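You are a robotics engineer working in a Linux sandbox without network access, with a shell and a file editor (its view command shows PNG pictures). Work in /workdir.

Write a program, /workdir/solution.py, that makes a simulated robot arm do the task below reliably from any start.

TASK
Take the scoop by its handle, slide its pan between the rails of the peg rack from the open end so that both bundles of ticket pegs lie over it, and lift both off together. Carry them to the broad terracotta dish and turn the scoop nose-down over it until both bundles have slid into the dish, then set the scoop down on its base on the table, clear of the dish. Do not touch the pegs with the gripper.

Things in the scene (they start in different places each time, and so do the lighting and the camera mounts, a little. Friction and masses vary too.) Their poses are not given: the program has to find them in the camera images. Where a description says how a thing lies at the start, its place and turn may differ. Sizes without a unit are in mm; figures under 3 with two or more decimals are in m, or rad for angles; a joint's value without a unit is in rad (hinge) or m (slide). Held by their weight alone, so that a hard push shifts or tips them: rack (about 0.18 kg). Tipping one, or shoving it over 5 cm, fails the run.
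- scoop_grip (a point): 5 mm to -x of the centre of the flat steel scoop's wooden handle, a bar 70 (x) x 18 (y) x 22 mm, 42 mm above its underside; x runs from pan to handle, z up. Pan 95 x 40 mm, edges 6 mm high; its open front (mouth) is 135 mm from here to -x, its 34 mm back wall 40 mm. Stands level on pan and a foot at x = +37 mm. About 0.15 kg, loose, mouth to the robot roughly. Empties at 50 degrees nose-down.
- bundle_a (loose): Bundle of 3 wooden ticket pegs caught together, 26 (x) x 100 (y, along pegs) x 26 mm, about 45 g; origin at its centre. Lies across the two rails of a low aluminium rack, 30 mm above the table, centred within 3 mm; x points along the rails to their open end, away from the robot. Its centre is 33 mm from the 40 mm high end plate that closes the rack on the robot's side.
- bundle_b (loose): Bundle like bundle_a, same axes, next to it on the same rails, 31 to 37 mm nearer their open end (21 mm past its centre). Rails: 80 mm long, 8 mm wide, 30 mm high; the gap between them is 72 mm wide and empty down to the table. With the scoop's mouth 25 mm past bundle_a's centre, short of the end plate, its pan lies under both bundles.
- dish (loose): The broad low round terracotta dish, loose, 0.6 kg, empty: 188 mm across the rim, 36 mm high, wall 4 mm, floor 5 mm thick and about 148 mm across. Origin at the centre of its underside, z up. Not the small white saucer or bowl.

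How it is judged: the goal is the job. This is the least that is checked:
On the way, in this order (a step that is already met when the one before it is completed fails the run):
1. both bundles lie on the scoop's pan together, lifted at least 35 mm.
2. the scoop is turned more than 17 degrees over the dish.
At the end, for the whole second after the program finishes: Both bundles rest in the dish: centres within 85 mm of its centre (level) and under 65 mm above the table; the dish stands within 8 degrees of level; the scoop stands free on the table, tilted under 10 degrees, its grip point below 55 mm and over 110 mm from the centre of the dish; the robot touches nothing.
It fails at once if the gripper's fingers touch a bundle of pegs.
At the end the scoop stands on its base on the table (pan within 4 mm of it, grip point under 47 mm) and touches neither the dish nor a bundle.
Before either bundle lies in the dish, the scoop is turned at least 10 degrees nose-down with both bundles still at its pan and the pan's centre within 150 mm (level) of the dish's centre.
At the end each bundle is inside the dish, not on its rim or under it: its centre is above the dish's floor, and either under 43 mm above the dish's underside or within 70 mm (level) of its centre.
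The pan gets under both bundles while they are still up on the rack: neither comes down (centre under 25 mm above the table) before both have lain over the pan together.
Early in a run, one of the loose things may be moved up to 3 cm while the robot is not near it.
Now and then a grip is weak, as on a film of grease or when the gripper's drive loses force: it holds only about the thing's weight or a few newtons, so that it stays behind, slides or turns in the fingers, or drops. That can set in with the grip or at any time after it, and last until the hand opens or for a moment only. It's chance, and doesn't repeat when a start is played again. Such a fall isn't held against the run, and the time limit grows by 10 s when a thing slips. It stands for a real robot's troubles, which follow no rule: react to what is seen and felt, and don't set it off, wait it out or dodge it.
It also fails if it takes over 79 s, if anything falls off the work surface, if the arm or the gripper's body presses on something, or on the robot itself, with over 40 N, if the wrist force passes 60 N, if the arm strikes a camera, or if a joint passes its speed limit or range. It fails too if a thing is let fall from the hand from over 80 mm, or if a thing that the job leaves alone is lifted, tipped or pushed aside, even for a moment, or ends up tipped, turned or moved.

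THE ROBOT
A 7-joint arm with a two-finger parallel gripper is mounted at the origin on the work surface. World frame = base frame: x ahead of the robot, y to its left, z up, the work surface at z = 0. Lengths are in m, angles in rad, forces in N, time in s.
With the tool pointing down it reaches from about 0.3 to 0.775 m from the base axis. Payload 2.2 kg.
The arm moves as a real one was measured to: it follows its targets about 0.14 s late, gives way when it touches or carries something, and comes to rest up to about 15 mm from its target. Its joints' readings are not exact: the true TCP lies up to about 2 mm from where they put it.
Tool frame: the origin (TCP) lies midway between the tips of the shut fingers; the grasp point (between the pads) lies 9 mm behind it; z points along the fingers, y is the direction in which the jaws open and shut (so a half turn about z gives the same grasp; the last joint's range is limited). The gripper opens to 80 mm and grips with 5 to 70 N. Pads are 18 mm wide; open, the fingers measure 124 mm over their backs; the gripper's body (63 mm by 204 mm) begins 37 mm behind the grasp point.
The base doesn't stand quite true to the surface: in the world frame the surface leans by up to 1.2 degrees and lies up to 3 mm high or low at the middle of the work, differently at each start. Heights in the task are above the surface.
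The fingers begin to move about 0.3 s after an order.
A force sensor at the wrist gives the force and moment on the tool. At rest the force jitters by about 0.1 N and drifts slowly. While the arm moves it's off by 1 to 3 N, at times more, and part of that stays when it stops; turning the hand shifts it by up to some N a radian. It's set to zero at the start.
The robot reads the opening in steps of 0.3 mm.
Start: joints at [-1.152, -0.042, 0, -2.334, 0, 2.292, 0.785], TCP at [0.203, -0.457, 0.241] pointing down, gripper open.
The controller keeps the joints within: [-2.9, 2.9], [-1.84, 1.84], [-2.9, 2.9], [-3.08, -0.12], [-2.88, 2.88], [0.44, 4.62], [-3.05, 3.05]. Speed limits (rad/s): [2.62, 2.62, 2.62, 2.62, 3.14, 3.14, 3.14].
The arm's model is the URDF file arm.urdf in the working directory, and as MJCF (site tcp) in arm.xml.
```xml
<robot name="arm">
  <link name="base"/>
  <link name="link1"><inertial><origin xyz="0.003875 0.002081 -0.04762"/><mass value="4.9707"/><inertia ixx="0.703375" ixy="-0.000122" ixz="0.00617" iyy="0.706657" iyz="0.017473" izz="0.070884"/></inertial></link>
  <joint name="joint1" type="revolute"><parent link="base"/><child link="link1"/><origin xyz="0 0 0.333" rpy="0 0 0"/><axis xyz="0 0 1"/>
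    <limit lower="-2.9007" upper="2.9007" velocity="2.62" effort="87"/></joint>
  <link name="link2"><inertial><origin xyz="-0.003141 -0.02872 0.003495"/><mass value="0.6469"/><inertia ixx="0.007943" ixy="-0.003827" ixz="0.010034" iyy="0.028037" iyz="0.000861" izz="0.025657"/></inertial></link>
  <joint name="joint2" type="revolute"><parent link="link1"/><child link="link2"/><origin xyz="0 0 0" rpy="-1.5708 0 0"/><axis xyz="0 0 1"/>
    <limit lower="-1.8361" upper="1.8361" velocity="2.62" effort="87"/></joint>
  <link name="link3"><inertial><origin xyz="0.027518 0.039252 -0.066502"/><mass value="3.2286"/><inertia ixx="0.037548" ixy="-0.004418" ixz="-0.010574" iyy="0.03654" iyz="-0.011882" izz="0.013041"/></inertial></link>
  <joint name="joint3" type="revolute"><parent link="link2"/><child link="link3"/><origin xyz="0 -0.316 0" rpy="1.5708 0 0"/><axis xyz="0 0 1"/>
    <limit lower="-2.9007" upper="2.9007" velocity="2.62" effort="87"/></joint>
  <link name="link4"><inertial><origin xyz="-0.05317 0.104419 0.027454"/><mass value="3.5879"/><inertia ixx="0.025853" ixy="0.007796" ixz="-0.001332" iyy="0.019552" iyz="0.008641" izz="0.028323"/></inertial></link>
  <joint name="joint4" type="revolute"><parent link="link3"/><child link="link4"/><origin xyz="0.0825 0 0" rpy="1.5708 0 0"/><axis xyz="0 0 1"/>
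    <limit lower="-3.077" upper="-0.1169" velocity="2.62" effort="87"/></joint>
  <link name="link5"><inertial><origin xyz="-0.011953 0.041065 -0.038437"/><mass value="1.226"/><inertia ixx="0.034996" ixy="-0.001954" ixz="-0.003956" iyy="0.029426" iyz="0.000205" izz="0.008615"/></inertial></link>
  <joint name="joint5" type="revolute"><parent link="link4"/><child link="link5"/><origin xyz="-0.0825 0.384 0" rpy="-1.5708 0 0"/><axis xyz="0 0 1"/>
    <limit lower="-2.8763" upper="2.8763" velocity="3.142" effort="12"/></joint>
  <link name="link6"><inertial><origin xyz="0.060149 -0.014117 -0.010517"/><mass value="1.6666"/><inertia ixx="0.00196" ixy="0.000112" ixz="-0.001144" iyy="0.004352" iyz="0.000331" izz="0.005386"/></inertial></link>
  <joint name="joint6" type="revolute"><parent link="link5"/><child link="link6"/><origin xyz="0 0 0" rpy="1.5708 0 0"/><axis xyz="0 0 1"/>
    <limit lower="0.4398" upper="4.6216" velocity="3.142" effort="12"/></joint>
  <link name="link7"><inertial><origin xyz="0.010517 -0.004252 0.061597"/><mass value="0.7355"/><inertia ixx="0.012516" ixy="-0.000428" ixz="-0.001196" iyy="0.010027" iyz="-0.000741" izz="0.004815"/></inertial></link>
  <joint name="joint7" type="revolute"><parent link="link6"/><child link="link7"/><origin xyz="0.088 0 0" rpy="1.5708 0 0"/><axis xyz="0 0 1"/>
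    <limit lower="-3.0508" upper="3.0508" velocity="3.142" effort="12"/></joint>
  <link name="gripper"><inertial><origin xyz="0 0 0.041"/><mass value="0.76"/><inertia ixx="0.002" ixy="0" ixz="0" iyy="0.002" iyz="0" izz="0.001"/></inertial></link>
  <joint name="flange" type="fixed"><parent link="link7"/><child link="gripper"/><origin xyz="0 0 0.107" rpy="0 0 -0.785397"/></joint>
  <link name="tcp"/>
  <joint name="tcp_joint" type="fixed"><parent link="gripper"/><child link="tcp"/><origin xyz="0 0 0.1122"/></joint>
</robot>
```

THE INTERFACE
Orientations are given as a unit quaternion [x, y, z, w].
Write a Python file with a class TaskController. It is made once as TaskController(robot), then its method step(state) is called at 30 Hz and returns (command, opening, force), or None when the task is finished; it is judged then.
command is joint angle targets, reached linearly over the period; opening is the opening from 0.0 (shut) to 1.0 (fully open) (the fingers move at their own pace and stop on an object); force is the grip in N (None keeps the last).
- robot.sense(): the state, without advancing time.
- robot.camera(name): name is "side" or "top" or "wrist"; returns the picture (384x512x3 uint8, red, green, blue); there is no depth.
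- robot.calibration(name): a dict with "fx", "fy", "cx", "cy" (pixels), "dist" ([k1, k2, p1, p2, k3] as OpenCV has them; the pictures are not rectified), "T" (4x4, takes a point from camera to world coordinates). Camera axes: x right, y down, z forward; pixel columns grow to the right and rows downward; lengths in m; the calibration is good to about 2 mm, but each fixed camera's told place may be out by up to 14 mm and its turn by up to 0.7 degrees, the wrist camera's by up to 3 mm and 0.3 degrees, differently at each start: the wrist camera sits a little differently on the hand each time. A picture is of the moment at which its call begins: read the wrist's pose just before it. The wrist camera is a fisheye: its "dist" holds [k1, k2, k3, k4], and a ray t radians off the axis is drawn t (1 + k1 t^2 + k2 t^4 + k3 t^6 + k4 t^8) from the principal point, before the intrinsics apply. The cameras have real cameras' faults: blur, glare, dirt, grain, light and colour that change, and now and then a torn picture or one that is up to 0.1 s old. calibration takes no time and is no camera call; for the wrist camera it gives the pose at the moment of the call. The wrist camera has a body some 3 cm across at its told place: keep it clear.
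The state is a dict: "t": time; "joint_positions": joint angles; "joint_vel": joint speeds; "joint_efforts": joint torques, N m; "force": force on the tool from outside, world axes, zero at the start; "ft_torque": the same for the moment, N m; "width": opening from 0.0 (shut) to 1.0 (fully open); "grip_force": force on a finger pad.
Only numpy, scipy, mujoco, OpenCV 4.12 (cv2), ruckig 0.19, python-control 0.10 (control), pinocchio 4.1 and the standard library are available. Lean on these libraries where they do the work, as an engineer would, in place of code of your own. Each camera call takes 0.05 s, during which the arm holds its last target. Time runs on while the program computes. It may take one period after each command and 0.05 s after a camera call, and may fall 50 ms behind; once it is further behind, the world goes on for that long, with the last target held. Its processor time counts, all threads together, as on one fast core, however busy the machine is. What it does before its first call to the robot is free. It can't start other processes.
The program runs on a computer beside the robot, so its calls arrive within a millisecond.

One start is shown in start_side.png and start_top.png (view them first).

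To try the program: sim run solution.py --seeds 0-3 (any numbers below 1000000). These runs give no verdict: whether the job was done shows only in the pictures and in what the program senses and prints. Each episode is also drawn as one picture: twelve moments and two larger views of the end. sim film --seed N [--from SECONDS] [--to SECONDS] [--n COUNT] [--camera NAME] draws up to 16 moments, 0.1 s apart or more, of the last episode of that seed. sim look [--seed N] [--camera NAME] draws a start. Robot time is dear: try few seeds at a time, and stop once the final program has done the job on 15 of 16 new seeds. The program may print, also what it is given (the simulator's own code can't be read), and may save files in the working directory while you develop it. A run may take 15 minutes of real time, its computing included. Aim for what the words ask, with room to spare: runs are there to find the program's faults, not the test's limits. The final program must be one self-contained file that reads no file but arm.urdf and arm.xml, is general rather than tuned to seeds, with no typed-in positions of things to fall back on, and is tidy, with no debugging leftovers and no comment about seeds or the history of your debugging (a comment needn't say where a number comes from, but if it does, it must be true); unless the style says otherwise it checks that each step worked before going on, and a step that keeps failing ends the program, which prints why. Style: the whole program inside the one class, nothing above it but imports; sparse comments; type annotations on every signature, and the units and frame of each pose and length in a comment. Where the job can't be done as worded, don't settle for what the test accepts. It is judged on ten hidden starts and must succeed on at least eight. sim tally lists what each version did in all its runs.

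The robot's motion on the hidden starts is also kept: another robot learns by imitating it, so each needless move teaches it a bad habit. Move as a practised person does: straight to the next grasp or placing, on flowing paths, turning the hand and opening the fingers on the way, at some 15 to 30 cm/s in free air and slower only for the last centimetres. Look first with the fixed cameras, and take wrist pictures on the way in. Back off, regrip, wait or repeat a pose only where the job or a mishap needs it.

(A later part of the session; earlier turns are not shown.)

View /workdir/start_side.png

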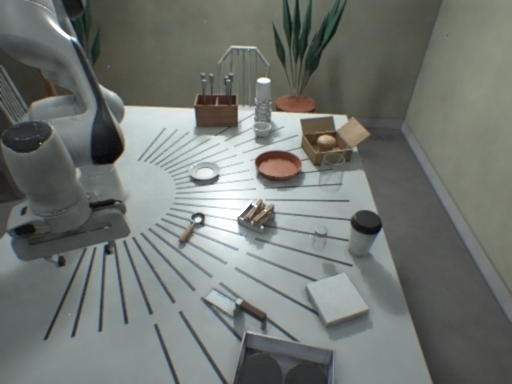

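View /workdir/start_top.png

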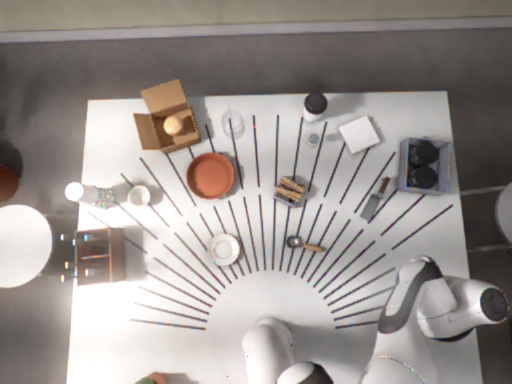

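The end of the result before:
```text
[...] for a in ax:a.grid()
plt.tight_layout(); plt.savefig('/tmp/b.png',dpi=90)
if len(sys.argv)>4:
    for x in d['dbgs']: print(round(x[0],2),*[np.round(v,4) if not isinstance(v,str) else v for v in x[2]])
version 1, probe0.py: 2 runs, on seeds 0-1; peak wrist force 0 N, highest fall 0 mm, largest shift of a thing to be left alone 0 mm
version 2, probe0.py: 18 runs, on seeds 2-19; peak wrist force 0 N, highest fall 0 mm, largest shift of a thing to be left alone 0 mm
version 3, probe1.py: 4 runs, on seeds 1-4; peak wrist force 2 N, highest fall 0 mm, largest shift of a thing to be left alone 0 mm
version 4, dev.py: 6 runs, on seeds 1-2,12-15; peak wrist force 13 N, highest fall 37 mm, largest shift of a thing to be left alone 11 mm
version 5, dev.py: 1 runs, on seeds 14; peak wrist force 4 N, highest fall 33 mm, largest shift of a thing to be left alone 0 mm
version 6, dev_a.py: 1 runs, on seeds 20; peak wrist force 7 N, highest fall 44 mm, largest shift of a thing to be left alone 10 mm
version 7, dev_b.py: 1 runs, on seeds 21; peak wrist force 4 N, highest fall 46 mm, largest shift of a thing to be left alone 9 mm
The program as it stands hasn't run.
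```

```bash
cd /workdir && sed -n 296,540p solution.py
```

```bash
cd /workdir && sed -n 540,740p solution.py
```

```bash
cd /workdir && sim run dev.py --seeds 0-0; sim run dev.py --seeds 3-4
```

```text

        def hand(z: float, pitch: float) -> np.ndarray:
            # Level hand that has the mouth z m above its place and the scoop pitch degrees nose-down.
            return np.append(self._hand_for(ground, 0, z, pitch)[:3], place[3:])

        def droop() -> float:
            return np.degrees(self._pose(self.hold)[4])

        if np.linalg.norm(self._mouth()[:2] - ground[:2, 3]) > 0.075:
            end = self._rise(self.CARRY_HEIGHT)
            end = self._move([hand(self.CARRY_HEIGHT, droop())], speed=0.28, spin=0.8, start=end - 0.45)
            while self._now() < end - 0.8:
                view = yield from self._look()
                if 0.1 < np.linalg.norm(view.camera["T"][:2, 3] - self.dish) < 0.25:
                    counts.append(self._bundles_in_dish(view))
            yield from self._watch(end - 0.55)
            if droop() > 4:
                yield from self._wait(end)
                yield from self._measure_hold()
        if droop() > 4:
            # A scoop that has turned in the fingers is stood on its mouth and pivoted flat.
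            self.holding = False
            if self._mouth()[2] > ground[2, 3] + 0.02:
                yield from self._wait(self._move([hand(0, droop())], speed=0.14) - 0.3)
            self.force = 0.25 * self.GRIP
            slope = np.degrees(self._pose(self._hand() @ self.hold)[4])
            arc = [hand(0, share * slope) for share in (0.7, 0.35, 0)]
            yield from self._wait(self._move(arc, speed=0.08) - 0.15)
        else:
            end = self._move([hand(0.008, 0)], speed=0.2, start=self._end() - 0.5)
            end = self._move([hand(-0.001, 0)], speed=0.035, start=end - 0.35)
            yield from self._watch(end - 0.3)
        self.holding, self.opening = False, self.OPEN
        deadline = self._now() + 2
        while self.state["width"] < 0.35:
            if self._now() > deadline:
                raise self.Failure("the fingers do not open")
            yield
        return counts

    def _recover(self, mishap: Exception) -> Steps:
        """Gets ready to go on with the job after a mishap. Returns whether nothing is left to do."""
        self.holding = self.wary = False
        yield from self._wait(self._halt())
        if self.state["width"] > 0.12:
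            yield from self._measure_hold()
        if self.state["width"] < 0.12:
            return (yield from self._find_dropped_scoop())
        if isinstance(mishap, self.Bump):
            self.holding = True
            if self._in_rack():
                self._move([self._at_rack(0.065, 0.015, 30)], speed=0.08)
            self._rise(self.CARRY_HEIGHT)
            return False
        if self._in_rack():
            self.stage, place = "empty", self._pose(self._frame(self.rack) @ self._frame([0.12, 0, self.GRIP_HEIGHT, 0, 0, 0]))
        else:
            if self.stage == "loaded" and self._bundles_on_pan((yield from self._look())) < 2:
                yield from self._wait(self._rise(self.CARRY_HEIGHT))
                yield from self._take_stock()
            if self.stage != "empty":
                self.holding = True
                return False
            place = self.home
        yield from self._lay_down(place)
        self.scoop = place.copy()
        self._forget_sightings(place[:2])
        for _ in range(2):
            yield from self._sight_scoop(search=False)
        return False

    def _take_stock(self) -> Steps:
        """Finds out where the bundles have gone from the pan."""
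        if np.linalg.norm(self._mouth()[:2] - self.dish) < 0.15:
            self.stage = "poured"
            return
        self._forget_sightings(self.rack[:2])
        for _ in range(3):
            yield from self._sight_rack()
        self.stage = "empty" if self._agreed(2) else "spilt"

    def _find_dropped_scoop(self) -> Steps:
        """Gets the hand over the fallen scoop. Returns whether it may stay where it is."""
        self.opening = self.OPEN
        below = self._pose(self._hand())
        if self.stage == "loaded" and self._in_rack(0.045):
            self.stage = "empty"
        if self.stage == "empty" and below[2] < 0.095:
            # From this low it has hardly moved.
            self.scoop[[0, 1, 3]] = below[[0, 1, 3]]
            self._forget_sightings(below[:2])
            for _ in range(3):
                yield from self._sight_scoop(search=False, least=0.45)
            if self._agreed(2):
                return False
        yield from self._wait(self._move([np.array([*below[:2], max(below[2], 0.16), below[3], 0, 0])], speed=0.2))
        if self.stage == "loaded":
            yield from self._take_stock()
        view = yield from self._look()
        grid = self._grid(below[:2] - [0.03, 0], 0.27, 0.27)
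        found, _ = self._best(self._scoop_scores(view, grid, self.YAWS), grid, self.YAWS, self._near(grid, below, 0.14))
        self.scoop = np.array([*found[:2], self.scoop[2], found[2], 0, 0])
        yield
        if self.stage == "spilt":
            return True
        if not (yield from self._approach_scoop()):
            raise self.Failure("the fallen scoop does not stand on its base, and cannot be taken up again")
        ends = self._apply(self._frame(self.scoop), np.linspace(self.MOUTH, [0.04, 0, 0], 8))  # m, world frame
        if self.stage == "poured" and np.linalg.norm(ends[:, :2] - self.dish, axis=1).min() > 0.13:
            yield from self._wait(self._end())
            return True
        return False

    def _hand_for(self, place: np.ndarray, x: float, z: float, pitch: float) -> np.ndarray:
        """Hand pose with the mouth at (x, 0, z) m in the frame place, pitch degrees nose-down."""
        scoop = place @ self._frame([x, 0, z, 0, np.radians(pitch), 0]) @ self._frame([*-self.MOUTH, 0, 0, 0])
        return self._pose(scoop @ np.linalg.inv(self.hold))

    def _mouth(self) -> np.ndarray:
        """The held scoop's mouth in m, world frame."""
        return self._apply(self._hand() @ self.hold, self.MOUTH)

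    def _in_rack(self, height: float = 0.024) -> bool:
        """Whether the mouth is between the rails and less than height (m) over the table."""
        x, y, z = self._apply(np.linalg.inv(self._frame(self.rack)), self._mouth())  # m, rack frame
        return -0.04 < x < 0.055 and abs(y) < 0.03 and z < height

    def _rise(self, height: float) -> float:
        """Lifts the mouth straight up to height (m, world z), unless it is bound there. Returns the end time."""
        missing = height - self._apply(self._frame(self.goal) @ self.hold, self.MOUTH)[2]
        if missing > 0.02:
            self._move([self.goal[:6] + [0, 0, missing, 0, 0, 0]], speed=0.24, start=self._end() - 0.2)
        return self._end()

    # ---- Motion ----

    def _now(self) -> float:
        """The plan's clock, which runs slow while a joint would be too fast."""
        return self.clock + self.pace * (self.state["t"] - self.last_time)

    def _end(self) -> float:
        return max([self._now()] + [s.start + s.timing.duration for s in self.strokes])

    def _wait(self, until: float) -> Steps:
        while self._now() < until:
            yield

    def _watch(self, until: float) -> Steps:
        while self._now() < until:
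            if self.next_look <= self._now() < until - 0.1:
                yield from self._look()
            yield

    def _move(self, poses: list[np.ndarray], speed: float, spin: float = 1.2, start: float = 0.0,
              ramp: float = 0.3, only_turn: bool = False) -> float:
        """Adds a stroke through the hand poses; strokes that overlap in time blend. Returns its end."""
        poses = np.array(poses)
        # The elbow swings out where the last joint alone would run out of range.
        twist = poses[:, 3] - np.arctan2(poses[:, 1], poses[:, 0])
        points = np.vstack([self.goal, np.column_stack([poses, np.clip(1.8 * (twist - 0.3), 0, 1.2)])])
        if only_turn:
            points[:, :3] = self.goal[:3]
        legs, swing = np.abs(np.diff(points, axis=0)), np.abs(np.diff(np.arctan2(points[:, 1], points[:, 0])))
        times = np.max([np.linalg.norm(legs[:, :3], axis=1) / speed, legs[:, 3:6].max(1) / spin,
                        (swing + legs[:, 6]) / 0.85], 0)
        knots = np.append(0, np.cumsum(times + 1e-3))
        request, timing = ruckig.InputParameter(1), ruckig.Trajectory(1)
        request.current_position, request.target_position = [0.0], [knots[-1]]
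        request.max_velocity, request.max_acceleration, request.max_jerk = [1.0], [1 / ramp], [2 / ramp**2]
        ruckig.Ruckig(1).calculate(request, timing)
        start = max(start, self._now() + self.LEAD)
        self.strokes.append(self.Stroke(start, timing, CubicSpline(knots, points - self.goal, bc_type="natural")))
        self.goal = points[-1]
        return start + timing.duration

    def _steer(self, pose: np.ndarray, end: float) -> None:
        """Bends the motion under way towards a corrected hand pose, by the time end if it can."""
        change = pose - self.goal[:6]
        size = max(np.linalg.norm(change[:3]), 0.2 * np.abs(change[3:]).max())
        if size > 0.0015:
            speed = min(size / max(end - self._now() - 0.5, 0.1), 0.08)
            self._move([pose], speed, spin=5 * speed, ramp=0.25)

    def _halt(self) -> float:
        """Replaces all strokes by a short braking one. Returns its end."""
        start, duration = self._now() + self.LEAD, 0.25
        origin = self._planned(start)
        run_out = (self._planned(start + 0.01) - origin) / 0.01 * duration / 2
        request, timing = ruckig.InputParameter(1), ruckig.Trajectory(1)
        request.control_interface = ruckig.ControlInterface.Velocity
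        request.current_position, request.current_velocity, request.target_velocity = [0.0], [2 / duration], [0.0]
        request.max_acceleration, request.max_jerk = [2 / duration**2], [1e5]
        ruckig.Ruckig(1).calculate(request, timing)
        self.origin, self.goal = origin, origin + run_out
        self.strokes = [self.Stroke(start, timing, CubicSpline([0, 1], [np.zeros(7), run_out]))]
        return start + duration

    def _planned(self, time: float) -> np.ndarray:
        plan = self.origin.copy()
        for start, timing, path in self.strokes:
            plan += path(timing.at_time(min(max(time - start, 0), timing.duration))[0][0])
        return plan

    def _servo(self) -> np.ndarray:
        """Joint targets that make the soft, sticky arm follow the plan."""
        now, elapsed, span = self._now(), min(self.state["t"] - self.last_time, 0.09), 0.04
        while self.strokes and self.strokes[0].start + self.strokes[0].timing.duration < now:
            _, timing, path = self.strokes.pop(0)
            self.origin = self.origin + path(timing.at_time(timing.duration)[0][0])
        self.joints = self._inverse(now, self.clock)
        self.clock, self.last_time = now, self.state["t"]
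        times = now + self.pace * (self.LEAD + self.extra_lead + span * np.array([-1, 0, 1]))
        present, before, target, after = np.clip([self.joints, *(self._inverse(time, now) for time in times)],
                                                 *(self.model.jnt_range + [0.08, -0.08]).T)
        velocity, acceleration = (after - before) / (2 * span), (after - 2 * target + before) / span**2
        haste = np.max(np.abs(velocity + 0.1 * acceleration) / self.JOINT_SPEED) / self.pace
        self.pace += np.clip(1 / np.clip(haste, 1, 4) - self.pace, -0.08, 0.04)

        tcp = self._forward(target)
        jacobian, inertia = self._jacobian(tcp[:3, 3] - 0.1122 * tcp[:3, 2]), np.zeros(7)  # at the flange
        mujoco.mj_forward(self.model, self.data)
        mujoco.mj_mulM(self.model, self.data, inertia, acceleration)
        stiffness = self.JOINT_STIFFNESS + jacobian.T @ self.FLANGE_STIFFNESS @ jacobian
        damping = self.JOINT_DAMPING + jacobian.T @ self.FLANGE_DAMPING @ jacobian
        error = present - self.state["joint_positions"]
        self.trim = np.clip(self.trim + 2.5 * elapsed * stiffness @ error, -self.TRIM_LIMIT, self.TRIM_LIMIT)
        torque = inertia + damping @ velocity + self.JOINT_FRICTION * np.tanh(velocity / 0.02) + self.trim
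        command = target + 0.7 * error + np.linalg.solve(stiffness, torque)
        change = command - self.command
        change /= max(1, np.max(np.abs(change) / (self.TARGET_SPEED * max(elapsed, self.DT))))
        self.command = np.clip(self.command + change, *(self.model.jnt_range + [0.02, -0.02]).T)
        return self.command

    def _forward(self, joints: np.ndarray) -> np.ndarray:
        self.data.qpos[:] = joints
        mujoco.mj_kinematics(self.model, self.data)
        tcp = np.eye(4)
        tcp[:3, :3], tcp[:3, 3] = self.data.site_xmat[0].reshape(3, 3), self.data.site_xpos[0]
        return tcp

    def _jacobian(self, point: np.ndarray) -> np.ndarray:
        jacobian = np.zeros((6, 7))
        mujoco.mj_comPos(self.model, self.data)
        mujoco.mj_jac(self.model, self.data, jacobian[:3], jacobian[3:], point, self.model.site_bodyid[0])
        return jacobian
```

```text
        return jacobian

    def _inverse(self, time: float, since: float) -> np.ndarray:
        """Planned joints at time, from those at since; the elbow yields to joints 4, 5 and 7."""
        plan, joints = self._planned(time), self.joints
        target, drag = self._frame(plan) @ self.tcp, np.sqrt(0.25 / max(time - since, 0.01))
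        for _ in range(3):
            tcp = self._forward(joints)
            turn = cv2.Rodrigues(target[:3, :3] @ tcp[:3, :3].T)[0].ravel()
            straight, wound = max(joints[3] + 0.9, 0), max(-2.6 - joints[6], 0)
            posture = [0, 0, plan[6] - joints[2], -100 * straight**2, -0.6 * joints[4], 0, 0.8 * np.tanh(5 * wound**2)]
            slopes = np.diag([0, 0, 1, 200 * straight, 0.6, 0, min(8 * wound, 2)])
            rows = np.vstack([250 * self._jacobian(tcp[:3, 3]), slopes, drag * np.eye(7)])
            error = np.concatenate([250 * (target - tcp)[:3, 3], 250 * turn, posture, drag * (self.joints - joints)])
            joints = joints + np.linalg.solve(rows.T @ rows, rows.T @ error)
        return joints

    def _hand(self) -> np.ndarray:
        return self._forward(self.state["joint_positions"]) @ np.linalg.inv(self.tcp)

    @staticmethod
    def _frame(pose: np.ndarray | list) -> np.ndarray:
        frame = np.eye(4)
        frame[:3, :3] = Rotation.from_euler("ZYX", [pose[3], -pose[4], pose[5]]).as_matrix()
        frame[:3, 3] = pose[:3]
        return frame

    @staticmethod
    def _pose(frame: np.ndarray) -> np.ndarray:
        return np.append(frame[:3, 3], Rotation.from_matrix(frame[:3, :3]).as_euler("ZYX") * [1, -1, 1])

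    # ---- Pictures ----

    def _picture(self, name: str, count: int = 1) -> View:
        camera, hand = self.robot.calibration(name), self._hand()
        image = sum(self.robot.camera(name).astype(np.float32) for _ in range(count)) / count
        self.state = self.robot.sense()
        return self.View(np.log(image + 8), camera, hand)

    def _look(self) -> Steps:
        """Returns a wrist picture, having checked on it that a held scoop is still in place."""
        yield from self._wait(self.next_look)
        # The target stands still during the picture, so it is sent half that time ahead.
        self.extra_lead = 0.025
        try:
            yield
        finally:
            self.extra_lead, self.next_look = 0.0, self._now() + 0.19
        view = self._picture("wrist")
        if self.holding:
            self._check_hold(view)
        return view

    @staticmethod
    def _project(camera: dict, points: np.ndarray) -> np.ndarray:
        """Pixels of points in m, world frame; written out since OpenCV's version is slow for maps."""
        x, y, z = np.moveaxis((points - camera["T"][:3, 3]) @ camera["T"][:3, :3], -1, 0).astype(np.float32)
        k = [float(value) for value in camera["dist"]]
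        if len(k) == 4:
            radius = np.hypot(x, y) + 1e-9
            angle = np.arctan2(radius, z)
            scale = angle * np.polyval(np.float32(k[::-1] + [1]), angle**2) / radius
            x, y = x * scale, y * scale
        else:
            x, y = x / z, y / z
            square = x * x + y * y
            scale = np.polyval(np.float32([k[4], k[1], k[0], 1]), square)
            x, y = (x * scale + 2 * k[2] * x * y + k[3] * (square + 2 * x * x),
                    y * scale + 2 * k[3] * x * y + k[2] * (square + 2 * y * y))
        return np.stack([camera["fx"] * x + camera["cx"], camera["fy"] * y + camera["cy"]], -1).astype(np.float32)

    def _grid(self, centre: np.ndarray | list, half_x: float, half_y: float) -> np.ndarray:
        axes = [c + np.arange(-round(h / self.CELL), round(h / self.CELL) + 1) * self.CELL
                for c, h in zip(centre, (half_x, half_y))]
        return np.stack(np.meshgrid(*axes, indexing="ij"), -1)

    def _plan_map(self, view: View, grid: np.ndarray, height: float) -> np.ndarray:
        """The picture laid on the level plane at height (m, world z), white-balanced on the table."""
        pixels = self._project(view.camera, np.dstack([grid, np.full(grid.shape[:2], height)]))
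        plan = cv2.remap(view.log, pixels, None, cv2.INTER_LINEAR, borderMode=cv2.BORDER_REPLICATE)
        if len(view.camera["dist"]) == 4:
            hidden = (pixels[..., 1] > self.HAND_ROW) | (pixels[..., 1] < 0)
        else:
            hidden = np.zeros(grid.shape[:2], bool)
        seen = plan[::2, ::2][~hidden[::2, ::2]]
        if len(seen):
            plan -= np.median(seen[seen[:, 2] >= np.median(seen[:, 2])], 0)
        plan[hidden] = 0
        return plan

    def _kernels(self, yaw: float) -> dict[str, np.ndarray]:
        x, y = np.moveaxis(self._grid([0, 0], 0.152, 0.152) @ self._frame([0, 0, 0, yaw, 0, 0])[:2, :2], -1, 0)

        def box(low: float, high: float, half: float, side: float = 0.0) -> np.ndarray:
            # m, in the thing's own frame
            inside = np.minimum(np.minimum(x - low, high - x), half - np.abs(y - side))
            return np.clip(inside / self.CELL + 0.5, 0, 1)

        def mean(weights: np.ndarray, reach: int) -> np.ndarray:
            middle = len(weights) // 2
            window = slice(middle - reach, middle + reach + 1)
            return (weights[window, window] / weights.sum()).astype(np.float32)

        radius = np.hypot(x, y)
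        pegs_rim = box(-0.04, 0.07, 0.075) - box(-0.018, 0.052, 0.055)
        pan_rim = box(-0.15, -0.06, 0.036) - box(-0.138, -0.06, 0.023)
        return {"dish": mean(1.0 * (radius < 0.092), 30) - mean(1.0 * (np.abs(radius - 0.107) < 0.009), 30),
                "pegs": mean(box(-0.013, 0.047, 0.05), 27) - 1.5 * mean(pegs_rim, 27),
                "pan": mean(box(-0.135, -0.06, 0.017), 38) - mean(pan_rim, 38),
                "handle": mean(box(-0.03, 0.04, 0.009), 16),
                "left": mean(box(-0.03, 0.04, 0.006, 0.025), 16),
                "right": mean(box(-0.03, 0.04, 0.006, -0.025), 16),
                "behind": mean(box(0.046, 0.06, 0.009), 16)}

    @staticmethod
    def _filter(plan: np.ndarray, kernel: np.ndarray) -> np.ndarray:
        return cv2.filter2D(plan, -1, kernel, borderType=cv2.BORDER_CONSTANT)

    @staticmethod
    def _terracotta(plan: np.ndarray) -> np.ndarray:
        return np.clip((plan[..., 0] - 1.5 * plan[..., 1] + 0.5 * plan[..., 2]) / 0.25, 0, 1)

    def _wood(self, plan: np.ndarray) -> np.ndarray:
        return np.clip((plan[..., 0] - plan[..., 2]) / 0.4, 0, 1) * (1 - self._terracotta(plan))

    def _yaws(self, around: float, degrees: float) -> np.ndarray:
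        return self.YAWS[np.abs(self.YAWS - around) < np.radians(degrees)]

    def _dish_scores(self, view: View, grid: np.ndarray) -> np.ndarray:
        return self._filter(self._terracotta(self._plan_map(view, grid, 0.034)), self.kernels[0.0]["dish"])[None]

    def _rack_scores(self, view: View, grid: np.ndarray, yaws: np.ndarray) -> np.ndarray:
        wood = self._wood(cv2.GaussianBlur(self._plan_map(view, grid, 0.048), (0, 0), 1))
        return np.array([self._filter(wood, self.kernels[yaw]["pegs"]) for yaw in yaws])

    def _scoop_scores(self, view: View, grid: np.ndarray, yaws: np.ndarray) -> np.ndarray:
        high = self._plan_map(view, grid, 0.046)
        table = cv2.medianBlur(np.clip(128 + 40 * high.mean(-1), 0, 255).astype(np.uint8), 41)
        dark = np.clip((table.astype(np.float32) - 128) / 40 - high.mean(-1), 0, 1)
        wood = dark * (0.5 + np.clip(cv2.GaussianBlur(high[..., 0] - high[..., 1], (0, 0), 0.8) / 0.3, 0, 1))
        low = cv2.morphologyEx(self._plan_map(view, grid, 0.003).mean(-1), cv2.MORPH_CLOSE, np.ones((3, 3)))
        scores = []
        for kernels in map(self.kernels.get, yaws):
            around = np.max([self._filter(wood, kernels[name]) for name in ("left", "right", "behind")], 0)
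            pan = np.minimum(np.abs(self._filter(low, kernels["pan"])), 0.4)
            scores.append(self._filter(wood, kernels["handle"]) - around + pan)
        return np.array(scores)

    @staticmethod
    def _best(scores: np.ndarray, grid: np.ndarray, yaws: np.ndarray | list,
              allowed: np.ndarray) -> tuple[np.ndarray, float]:
        """World x, y (m) and yaw (rad) of the highest score, and that score."""
        turn, row, column = np.unravel_index(np.where(allowed, scores, -np.inf).argmax(), scores.shape)
        return np.append(grid[row, column], yaws[turn]), scores[turn, row, column]

    @staticmethod
    def _near(grid: np.ndarray, point: np.ndarray | list, radius: float) -> np.ndarray:
        return np.linalg.norm(grid - point[:2], axis=-1) < radius

    def _survey(self) -> list[np.ndarray]:
        """Finds dish and rack roughly with the fixed cameras. Returns likely scoop poses, best first."""
        top, side = self._picture("top", 2), self._picture("side")
        grid, yaws = self._grid([0.53, 0], 0.29, 0.55), self._yaws(0, 31)  # m, world frame: the arm's reach
        free = self._near(grid, [0, 0], 0.775) & ~self._near(grid, [0, 0], 0.36) & (np.abs(grid[..., 1]) < 0.49)
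        dish, dish_score = self._best(self._dish_scores(top, grid), grid, [0], free)
        free &= ~self._near(grid, dish, 0.14)
        rack, rack_score = self._best(self._rack_scores(top, grid, yaws), grid, yaws, free)
        if dish_score < 0.3 or rack_score < 0.08:
            raise self.Failure("the top camera does not find the dish and the rack")
        self.dish = dish[:2]  # m, world x and y
        self.rack = np.array([*rack[:2], 0, rack[2], 0, 0])
        free &= ~self._near(grid, rack, 0.11)
        pans = [grid - 0.09 * np.array([np.cos(yaw), np.sin(yaw)]) for yaw in yaws]
        free = np.array([free & ~self._near(pan, dish, 0.14) & ~self._near(pan, rack, 0.08) for pan in pans])
        # The two cameras disagree by up to a few cm, so the side's votes are spread that far.
        spread = cv2.getStructuringElement(cv2.MORPH_ELLIPSE, (15, 15))
        votes = np.array([cv2.dilate(scores, spread) for scores in self._scoop_scores(side, grid, yaws)])
        votes += self._scoop_scores(top, grid, yaws)
        candidates = []
        self.dbgS = [dish_score, rack_score]
        for _ in range(4):
            scoop, sc = self._best(votes, grid, yaws, free)
            self.dbgS.append(sc)
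            candidates.append(np.array([*scoop[:2], self.GRIP_HEIGHT, scoop[2], 0, 0]))
            free &= ~self._near(grid, scoop, 0.07)
        return candidates

    # ---- Fine measurement with the wrist camera ----

    def _forget_sightings(self, centre: np.ndarray) -> None:
        """Starts measuring a thing afresh; centre (m, world x and y) is where the table's height matters."""
        self.sightings: list[np.ndarray] = []
        self.markings: list[np.ndarray] = []
        grid = self._grid(centre, 0.09, 0.16)
        points = grid[np.abs(grid[..., 1] - centre[1]) > 0.07]
        self.layers = np.array([np.column_stack([points, np.full(len(points), z)]) for z in self.HEIGHTS])

    def _agreed(self, count: int) -> bool:
        """Whether there are count sightings, and two of the last three lie within 7 mm."""
        pairs = itertools.combinations(self.sightings[-3:], 2)
        return len(self.sightings) >= count and any(np.linalg.norm((a - b)[:2]) < 0.007 for a, b in pairs)
```

```text
seed 0: ran (20.72 s, 0.22 s of it while the program computed)
  peaks (forces smoothed over 0.04 s; joint_speed as a share of its limit): {'wrist_N': 3.15, 'joint_speed': 0.55}
  printed:
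    saved 1799226174047658556 poured  [ 0.5417  0.3349  0.0465 -0.0311  0.      0.    ] [ 0.5173  0.0308  0.0039 -0.1379  0.      0.    ] [ 0.482 -0.318] [0.0001 0.     0.0006 0.     0.0008 0.    ]
seed 0 drawn, picture: /workdir/pics/film_34_0.png
1 run
seed 3: ran (21.29 s, 0.44 s of it while the program computed)
  peaks (forces smoothed over 0.04 s; joint_speed as a share of its limit): {'wrist_N': 3.81, 'joint_speed': 0.59}
  printed:
    saved 1799226214027340720 poured  [ 0.6092 -0.2918  0.0398  0.3287  0.      0.    ] [ 0.4947 -0.0517  0.001  -0.158   0.      0.    ] [0.522 0.396] [ 0.0001  0.     -0.001   0.      0.0009  0.    ]
seed 4: ran (20.35 s, 0.3 s of it while the program computed)
  peaks (forces smoothed over 0.04 s; joint_speed as a share of its limit): {'wrist_N': 3.65, 'joint_speed': 0.64}
  printed:
    saved 1799226214827365108 poured  [ 0.6243 -0.2705  0.042  -0.1109  0.      0.    ] [ 0.4717 -0.0637  0.0024 -0.3086  0.      0.    ] [0.574 0.412] [ 0.     -0.      0.0008  0.     -0.0001  0.    ]
seed 3 drawn, picture: /workdir/pics/film_36_3.png
seed 4 drawn, picture: /workdir/pics/film_36_4.png
2 run
```

View /workdir/pics/film_34_0.png

```bash
cd /workdir && python show.py 8556 0 21 1; sim tally | tail -3
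```

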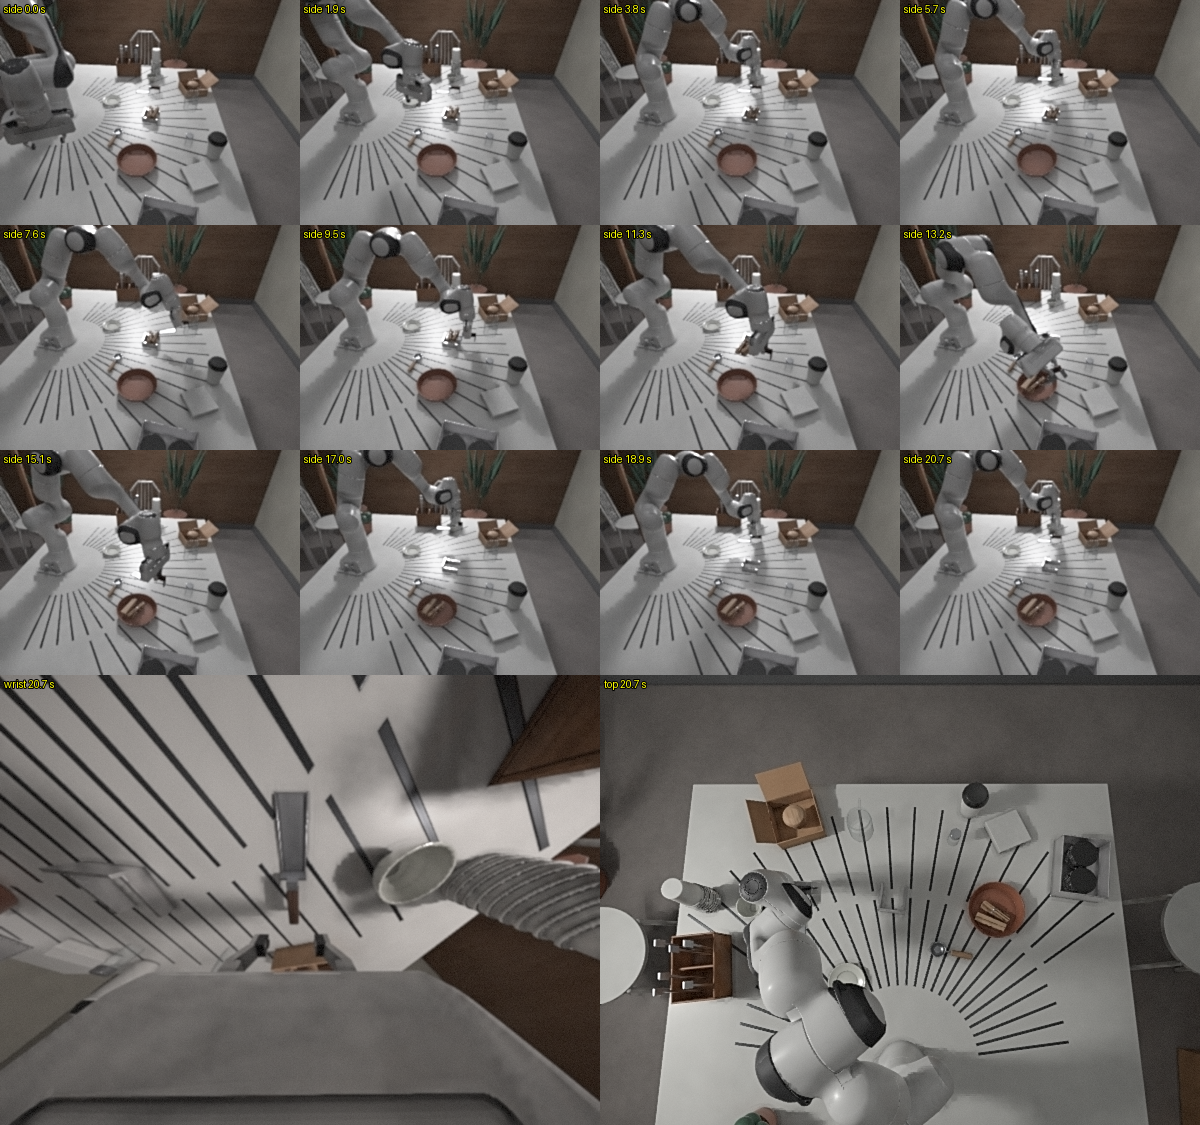

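```text
2.78 scoop [0.5382 0.3202 0.    ] 1.0318 [0.5386 0.3263 0.042  0.0129 0.     0.    ] 0.5425
3.03 scoop [0.5386 0.3218 0.    ] 1.0028 [0.538  0.3256 0.0425 0.0076 0.     0.    ] 0.5389
3.28 scoop [0.5423 0.3215 0.    ] 0.9968 [0.5357 0.3241 0.0433 0.0011 0.     0.    ] 0.5314
3.53 scoop [0.554  0.3413 0.    ] 0.8482 [ 0.5523  0.3453  0.0363 -0.0439  0.      0.    ] 0.4843
3.78 scoop [0.55   0.3335 0.    ] 1.0607 [ 0.5421  0.3346  0.0458 -0.0364  0.      0.    ] 0.5579
3.95 scoop [ 0.5421  0.3346 -0.0364] 1.0 [ 0.5422  0.3349  0.0462 -0.0261  0.      0.    ] 0.5682
4.2 scoop [ 0.5422  0.3349 -0.0364] 1.0 [ 0.542   0.3346  0.0465 -0.0376  0.      0.    ] 0.5515
5.02 lip 0.1009 0.0068 0
5.02 hold -0.0663 0.5997 [ 0.0042  0.0038 -0.0524]
5.27 lip 0.0847 0.0053 -1
5.27 hold -0.0374 0.5355 [-0.0042  0.0038  0.0524]
5.52 lip 0.0829 0.0063 -1
5.52 hold -0.0354 0.5452 [ 0.0036 -0.0044 -0.1047]
5.77 lip 0.0888 0.008 0
5.77 hold -0.0047 0.542 [ 0.0067 -0.0092 -0.1571]
6.02 lip 0.0803 0.0062 0
6.02 hold -0.0055 0.5394 [ 0.0036 -0.0044 -0.1047]
6.13 rack [ 0.517   0.04   -0.2094] 0.4732 [ 0.5192  0.0269  0.     -0.1194  0.      0.    ] 0.3832
6.27 lip 0.0766 0.0049 0
6.27 hold -0.0143 0.5472 [ 0.0067 -0.0092 -0.1571]
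6.38 rack [ 0.5182  0.0389 -0.2094] 0.5045 [ 0.5208  0.0338 -0.0004 -0.1365  0.      0.    ] 0.3904
6.52 lip 0.0679 0.0055 -1
6.52 hold -0.0377 0.5644 [ 0.0067 -0.0092 -0.1571]
6.63 rack [ 0.519   0.0343 -0.1047] 0.4918 [ 0.519   0.0279  0.0002 -0.1439  0.      0.    ] 0.4295
6.77 lip 0.0722 0.0061 -1
6.77 hold -0.0603 0.5799 [ 0.     0.004 -0.   ]
6.85 rack [ 0.5192  0.0279 -0.1365] 1.0 [ 0.5173  0.0293  0.0002 -0.1556  0.      0.    ] 0.4524
7.02 lip 0.0867 0.0069 -1
7.02 hold -0.0585 0.5742 [ 0.0038 -0.0042 -0.0524]
7.1 rack [ 0.5191  0.0286 -0.1402] 1.0 [ 0.5165  0.0293  0.0032 -0.0583  0.      0.    ] 0.3969
7.27 lip 0.0776 0.0093 -6
7.27 hold -0.0524 0.5411 [ 0.0038 -0.0042 -0.0524]
7.38 rack [ 0.5132  0.0333 -0.2094] 0.4059 [ 0.5174  0.0329  0.0035 -0.1252  0.      0.    ] 0.3754
7.52 lip 0.1365 0.0098 -1
7.52 hold -0.0628 0.5579 [ 0.0067 -0.0092 -0.1571]
7.63 rack [ 0.5163  0.0333 -0.1047] 0.5249 [ 0.5185  0.0324  0.0039 -0.1507  0.      0.    ] 0.4171
7.77 lip 0.0138 0.0099 -6
7.77 hold -0.0425 0.5393 [ 0.0067 -0.0092 -0.1571]
8.02 lip 0.0718 0.0122 -1
8.02 hold -0.0379 0.572 [ 0.0067 -0.0092 -0.1571]
8.27 hold -0.0316 0.5528 [ 0.008 -0.004 -0.   ]
8.52 hold -0.0109 0.5082 [ 0.004  0.    -0.   ]
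8.77 hold -0.0144 0.4367 [ 0.0082 -0.0036  0.0524]
9.05 hold -0.0021 0.3362 [ 0.0033 -0.0046 -0.1571]
9.37 hold -0.0102 0.372 [ 0.0067 -0.0092 -0.1571]
9.62 hold 0.0082 0.3894 [0.0064 0.0063 0.3142]
9.87 pan 0.062
9.87 hold -0.0126 0.3954 [ 0.0067 -0.0092 -0.1571]
10.12 pan 0.062
10.12 hold -0.0197 0.4179 [ 0.0067 -0.0092 -0.1571]
10.37 pan 0.062
10.37 hold -0.0275 0.432 [ 0.0067 -0.0092 -0.1571]
10.62 dish [ 0.486 -0.312  0.   ] 0.8699
10.62 pan 0.06
10.62 hold -0.0265 0.4283 [ 0.0067 -0.0092 -0.1571]
10.87 dish [ 0.486 -0.316  0.   ] 0.8291
10.87 pan 0.06
10.87 hold -0.0212 0.4438 [ 0.0067 -0.0092 -0.1571]
11.12 dish [ 0.486 -0.318  0.   ] 0.7239
11.12 pan 0.06
11.12 hold -0.0212 0.402 [ 0.0067 -0.0092 -0.1571]
11.37 dish [ 0.482 -0.324  0.   ] 0.602
11.37 pan 0.06
11.37 hold -0.051 0.4433 [ 0.0067 -0.0092 -0.1571]
11.62 dish [ 0.482 -0.318  0.   ] 0.3905
11.62 pan 0.058
11.62 hold -0.0705 0.4125 [ 0.0036 -0.0044 -0.1047]
11.87 hold -0.0232 0.3714 [ 0.0067 -0.0092 -0.1571]
12.12 hold -0.0195 0.3718 [ 0.0038 -0.0042 -0.0524]
12.37 hold -0.0212 0.3791 [ 0.004 -0.004 -0.   ]
12.62 hold -0.0429 0.4274 [ 0.004  0.    -0.   ]
12.87 hold -0.0229 0.4622 [ 0.  0. -0.]
13.12 pan 0.0
13.12 hold -0.0013 0.4572 [0.004  0.0002 0.0524]
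13.37 hold -0.0049 0.4828 [ 0.0082 -0.0036  0.0524]
13.62 hold 0.0084 0.4776 [0.0033 0.0046 0.1571]
13.87 hold -0.0135 0.444 [-0.0004  0.004   0.1047]
14.12 hold -0.0408 0.4665 [-0.0002 -0.004  -0.0524]
14.37 hold -0.0831 0.493 [ 0.0031 -0.0084 -0.1047]
14.62 hold -0.0656 0.5122 [ 0.0031 -0.0084 -0.1047]
14.87 hold -0.0571 0.4906 [ 0.0031 -0.0084 -0.1047]
15.12 indish 0.0049
15.12 hold -0.0427 0.5316 [ 0.     0.004 -0.   ]
15.37 indish 0.0054
15.37 hold -0.053 0.5654 [ 0.      0.     -0.1047]
15.62 hold -0.0622 0.5733 [ 0.0036 -0.0044 -0.1047]
15.87 hold -0.0338 0.5523 [0.004  0.0002 0.0524]
16.12 hold -0.0484 0.5751 [ 0.0031 -0.0084 -0.1047]
16.37 hold -0.0547 0.5672 [ 0.0067 -0.0092 -0.1571]
16.62 hold -0.0177 0.5672 [ 0.0036 -0.0044 -0.1047]
16.9 hold -0.0348 0.5609 [ 0.0067 -0.0092 -0.1571]
17.15 hold -0.0015 0.5383 [ 0.0036 -0.0044 -0.1047]
17.4 hold -0.0277 0.5553 [ 0.0038 -0.0042 -0.0524]
17.65 hold -0.0644 0.5454 [-0.0042  0.0038  0.0524]
17.9 hold -0.0491 0.5475 [ 0.0042  0.0038 -0.0524]
18.55 scoop [ 0.5421  0.3346 -0.0364] 1.0 [ 0.5403  0.3354  0.0465 -0.0304  0.      0.    ] 0.5293
18.8 scoop [ 0.5403  0.3354 -0.0304] 1.0 [ 0.5399  0.3349  0.0465 -0.0368  0.      0.    ] 0.5742
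19.05 scoop [ 0.5401  0.3351 -0.0336] 1.0 [ 0.5417  0.3349  0.0465 -0.0311  0.      0.    ] 0.5803
19.3 scoop [ 0.5403  0.3349 -0.0311] 1.0 [ 0.5417  0.3345  0.0465 -0.0231  0.      0.    ] 0.5643
version 7, dev_b.py: 1 runs, on seeds 21; peak wrist force 4 N, highest fall 46 mm, largest shift of a thing to be left alone 9 mm
version 8, dev.py: 3 runs, on seeds 0,3-4; peak wrist force 4 N, highest fall 42 mm, largest shift of a thing to be left alone 0 mm
The program as it stands hasn't run.
```

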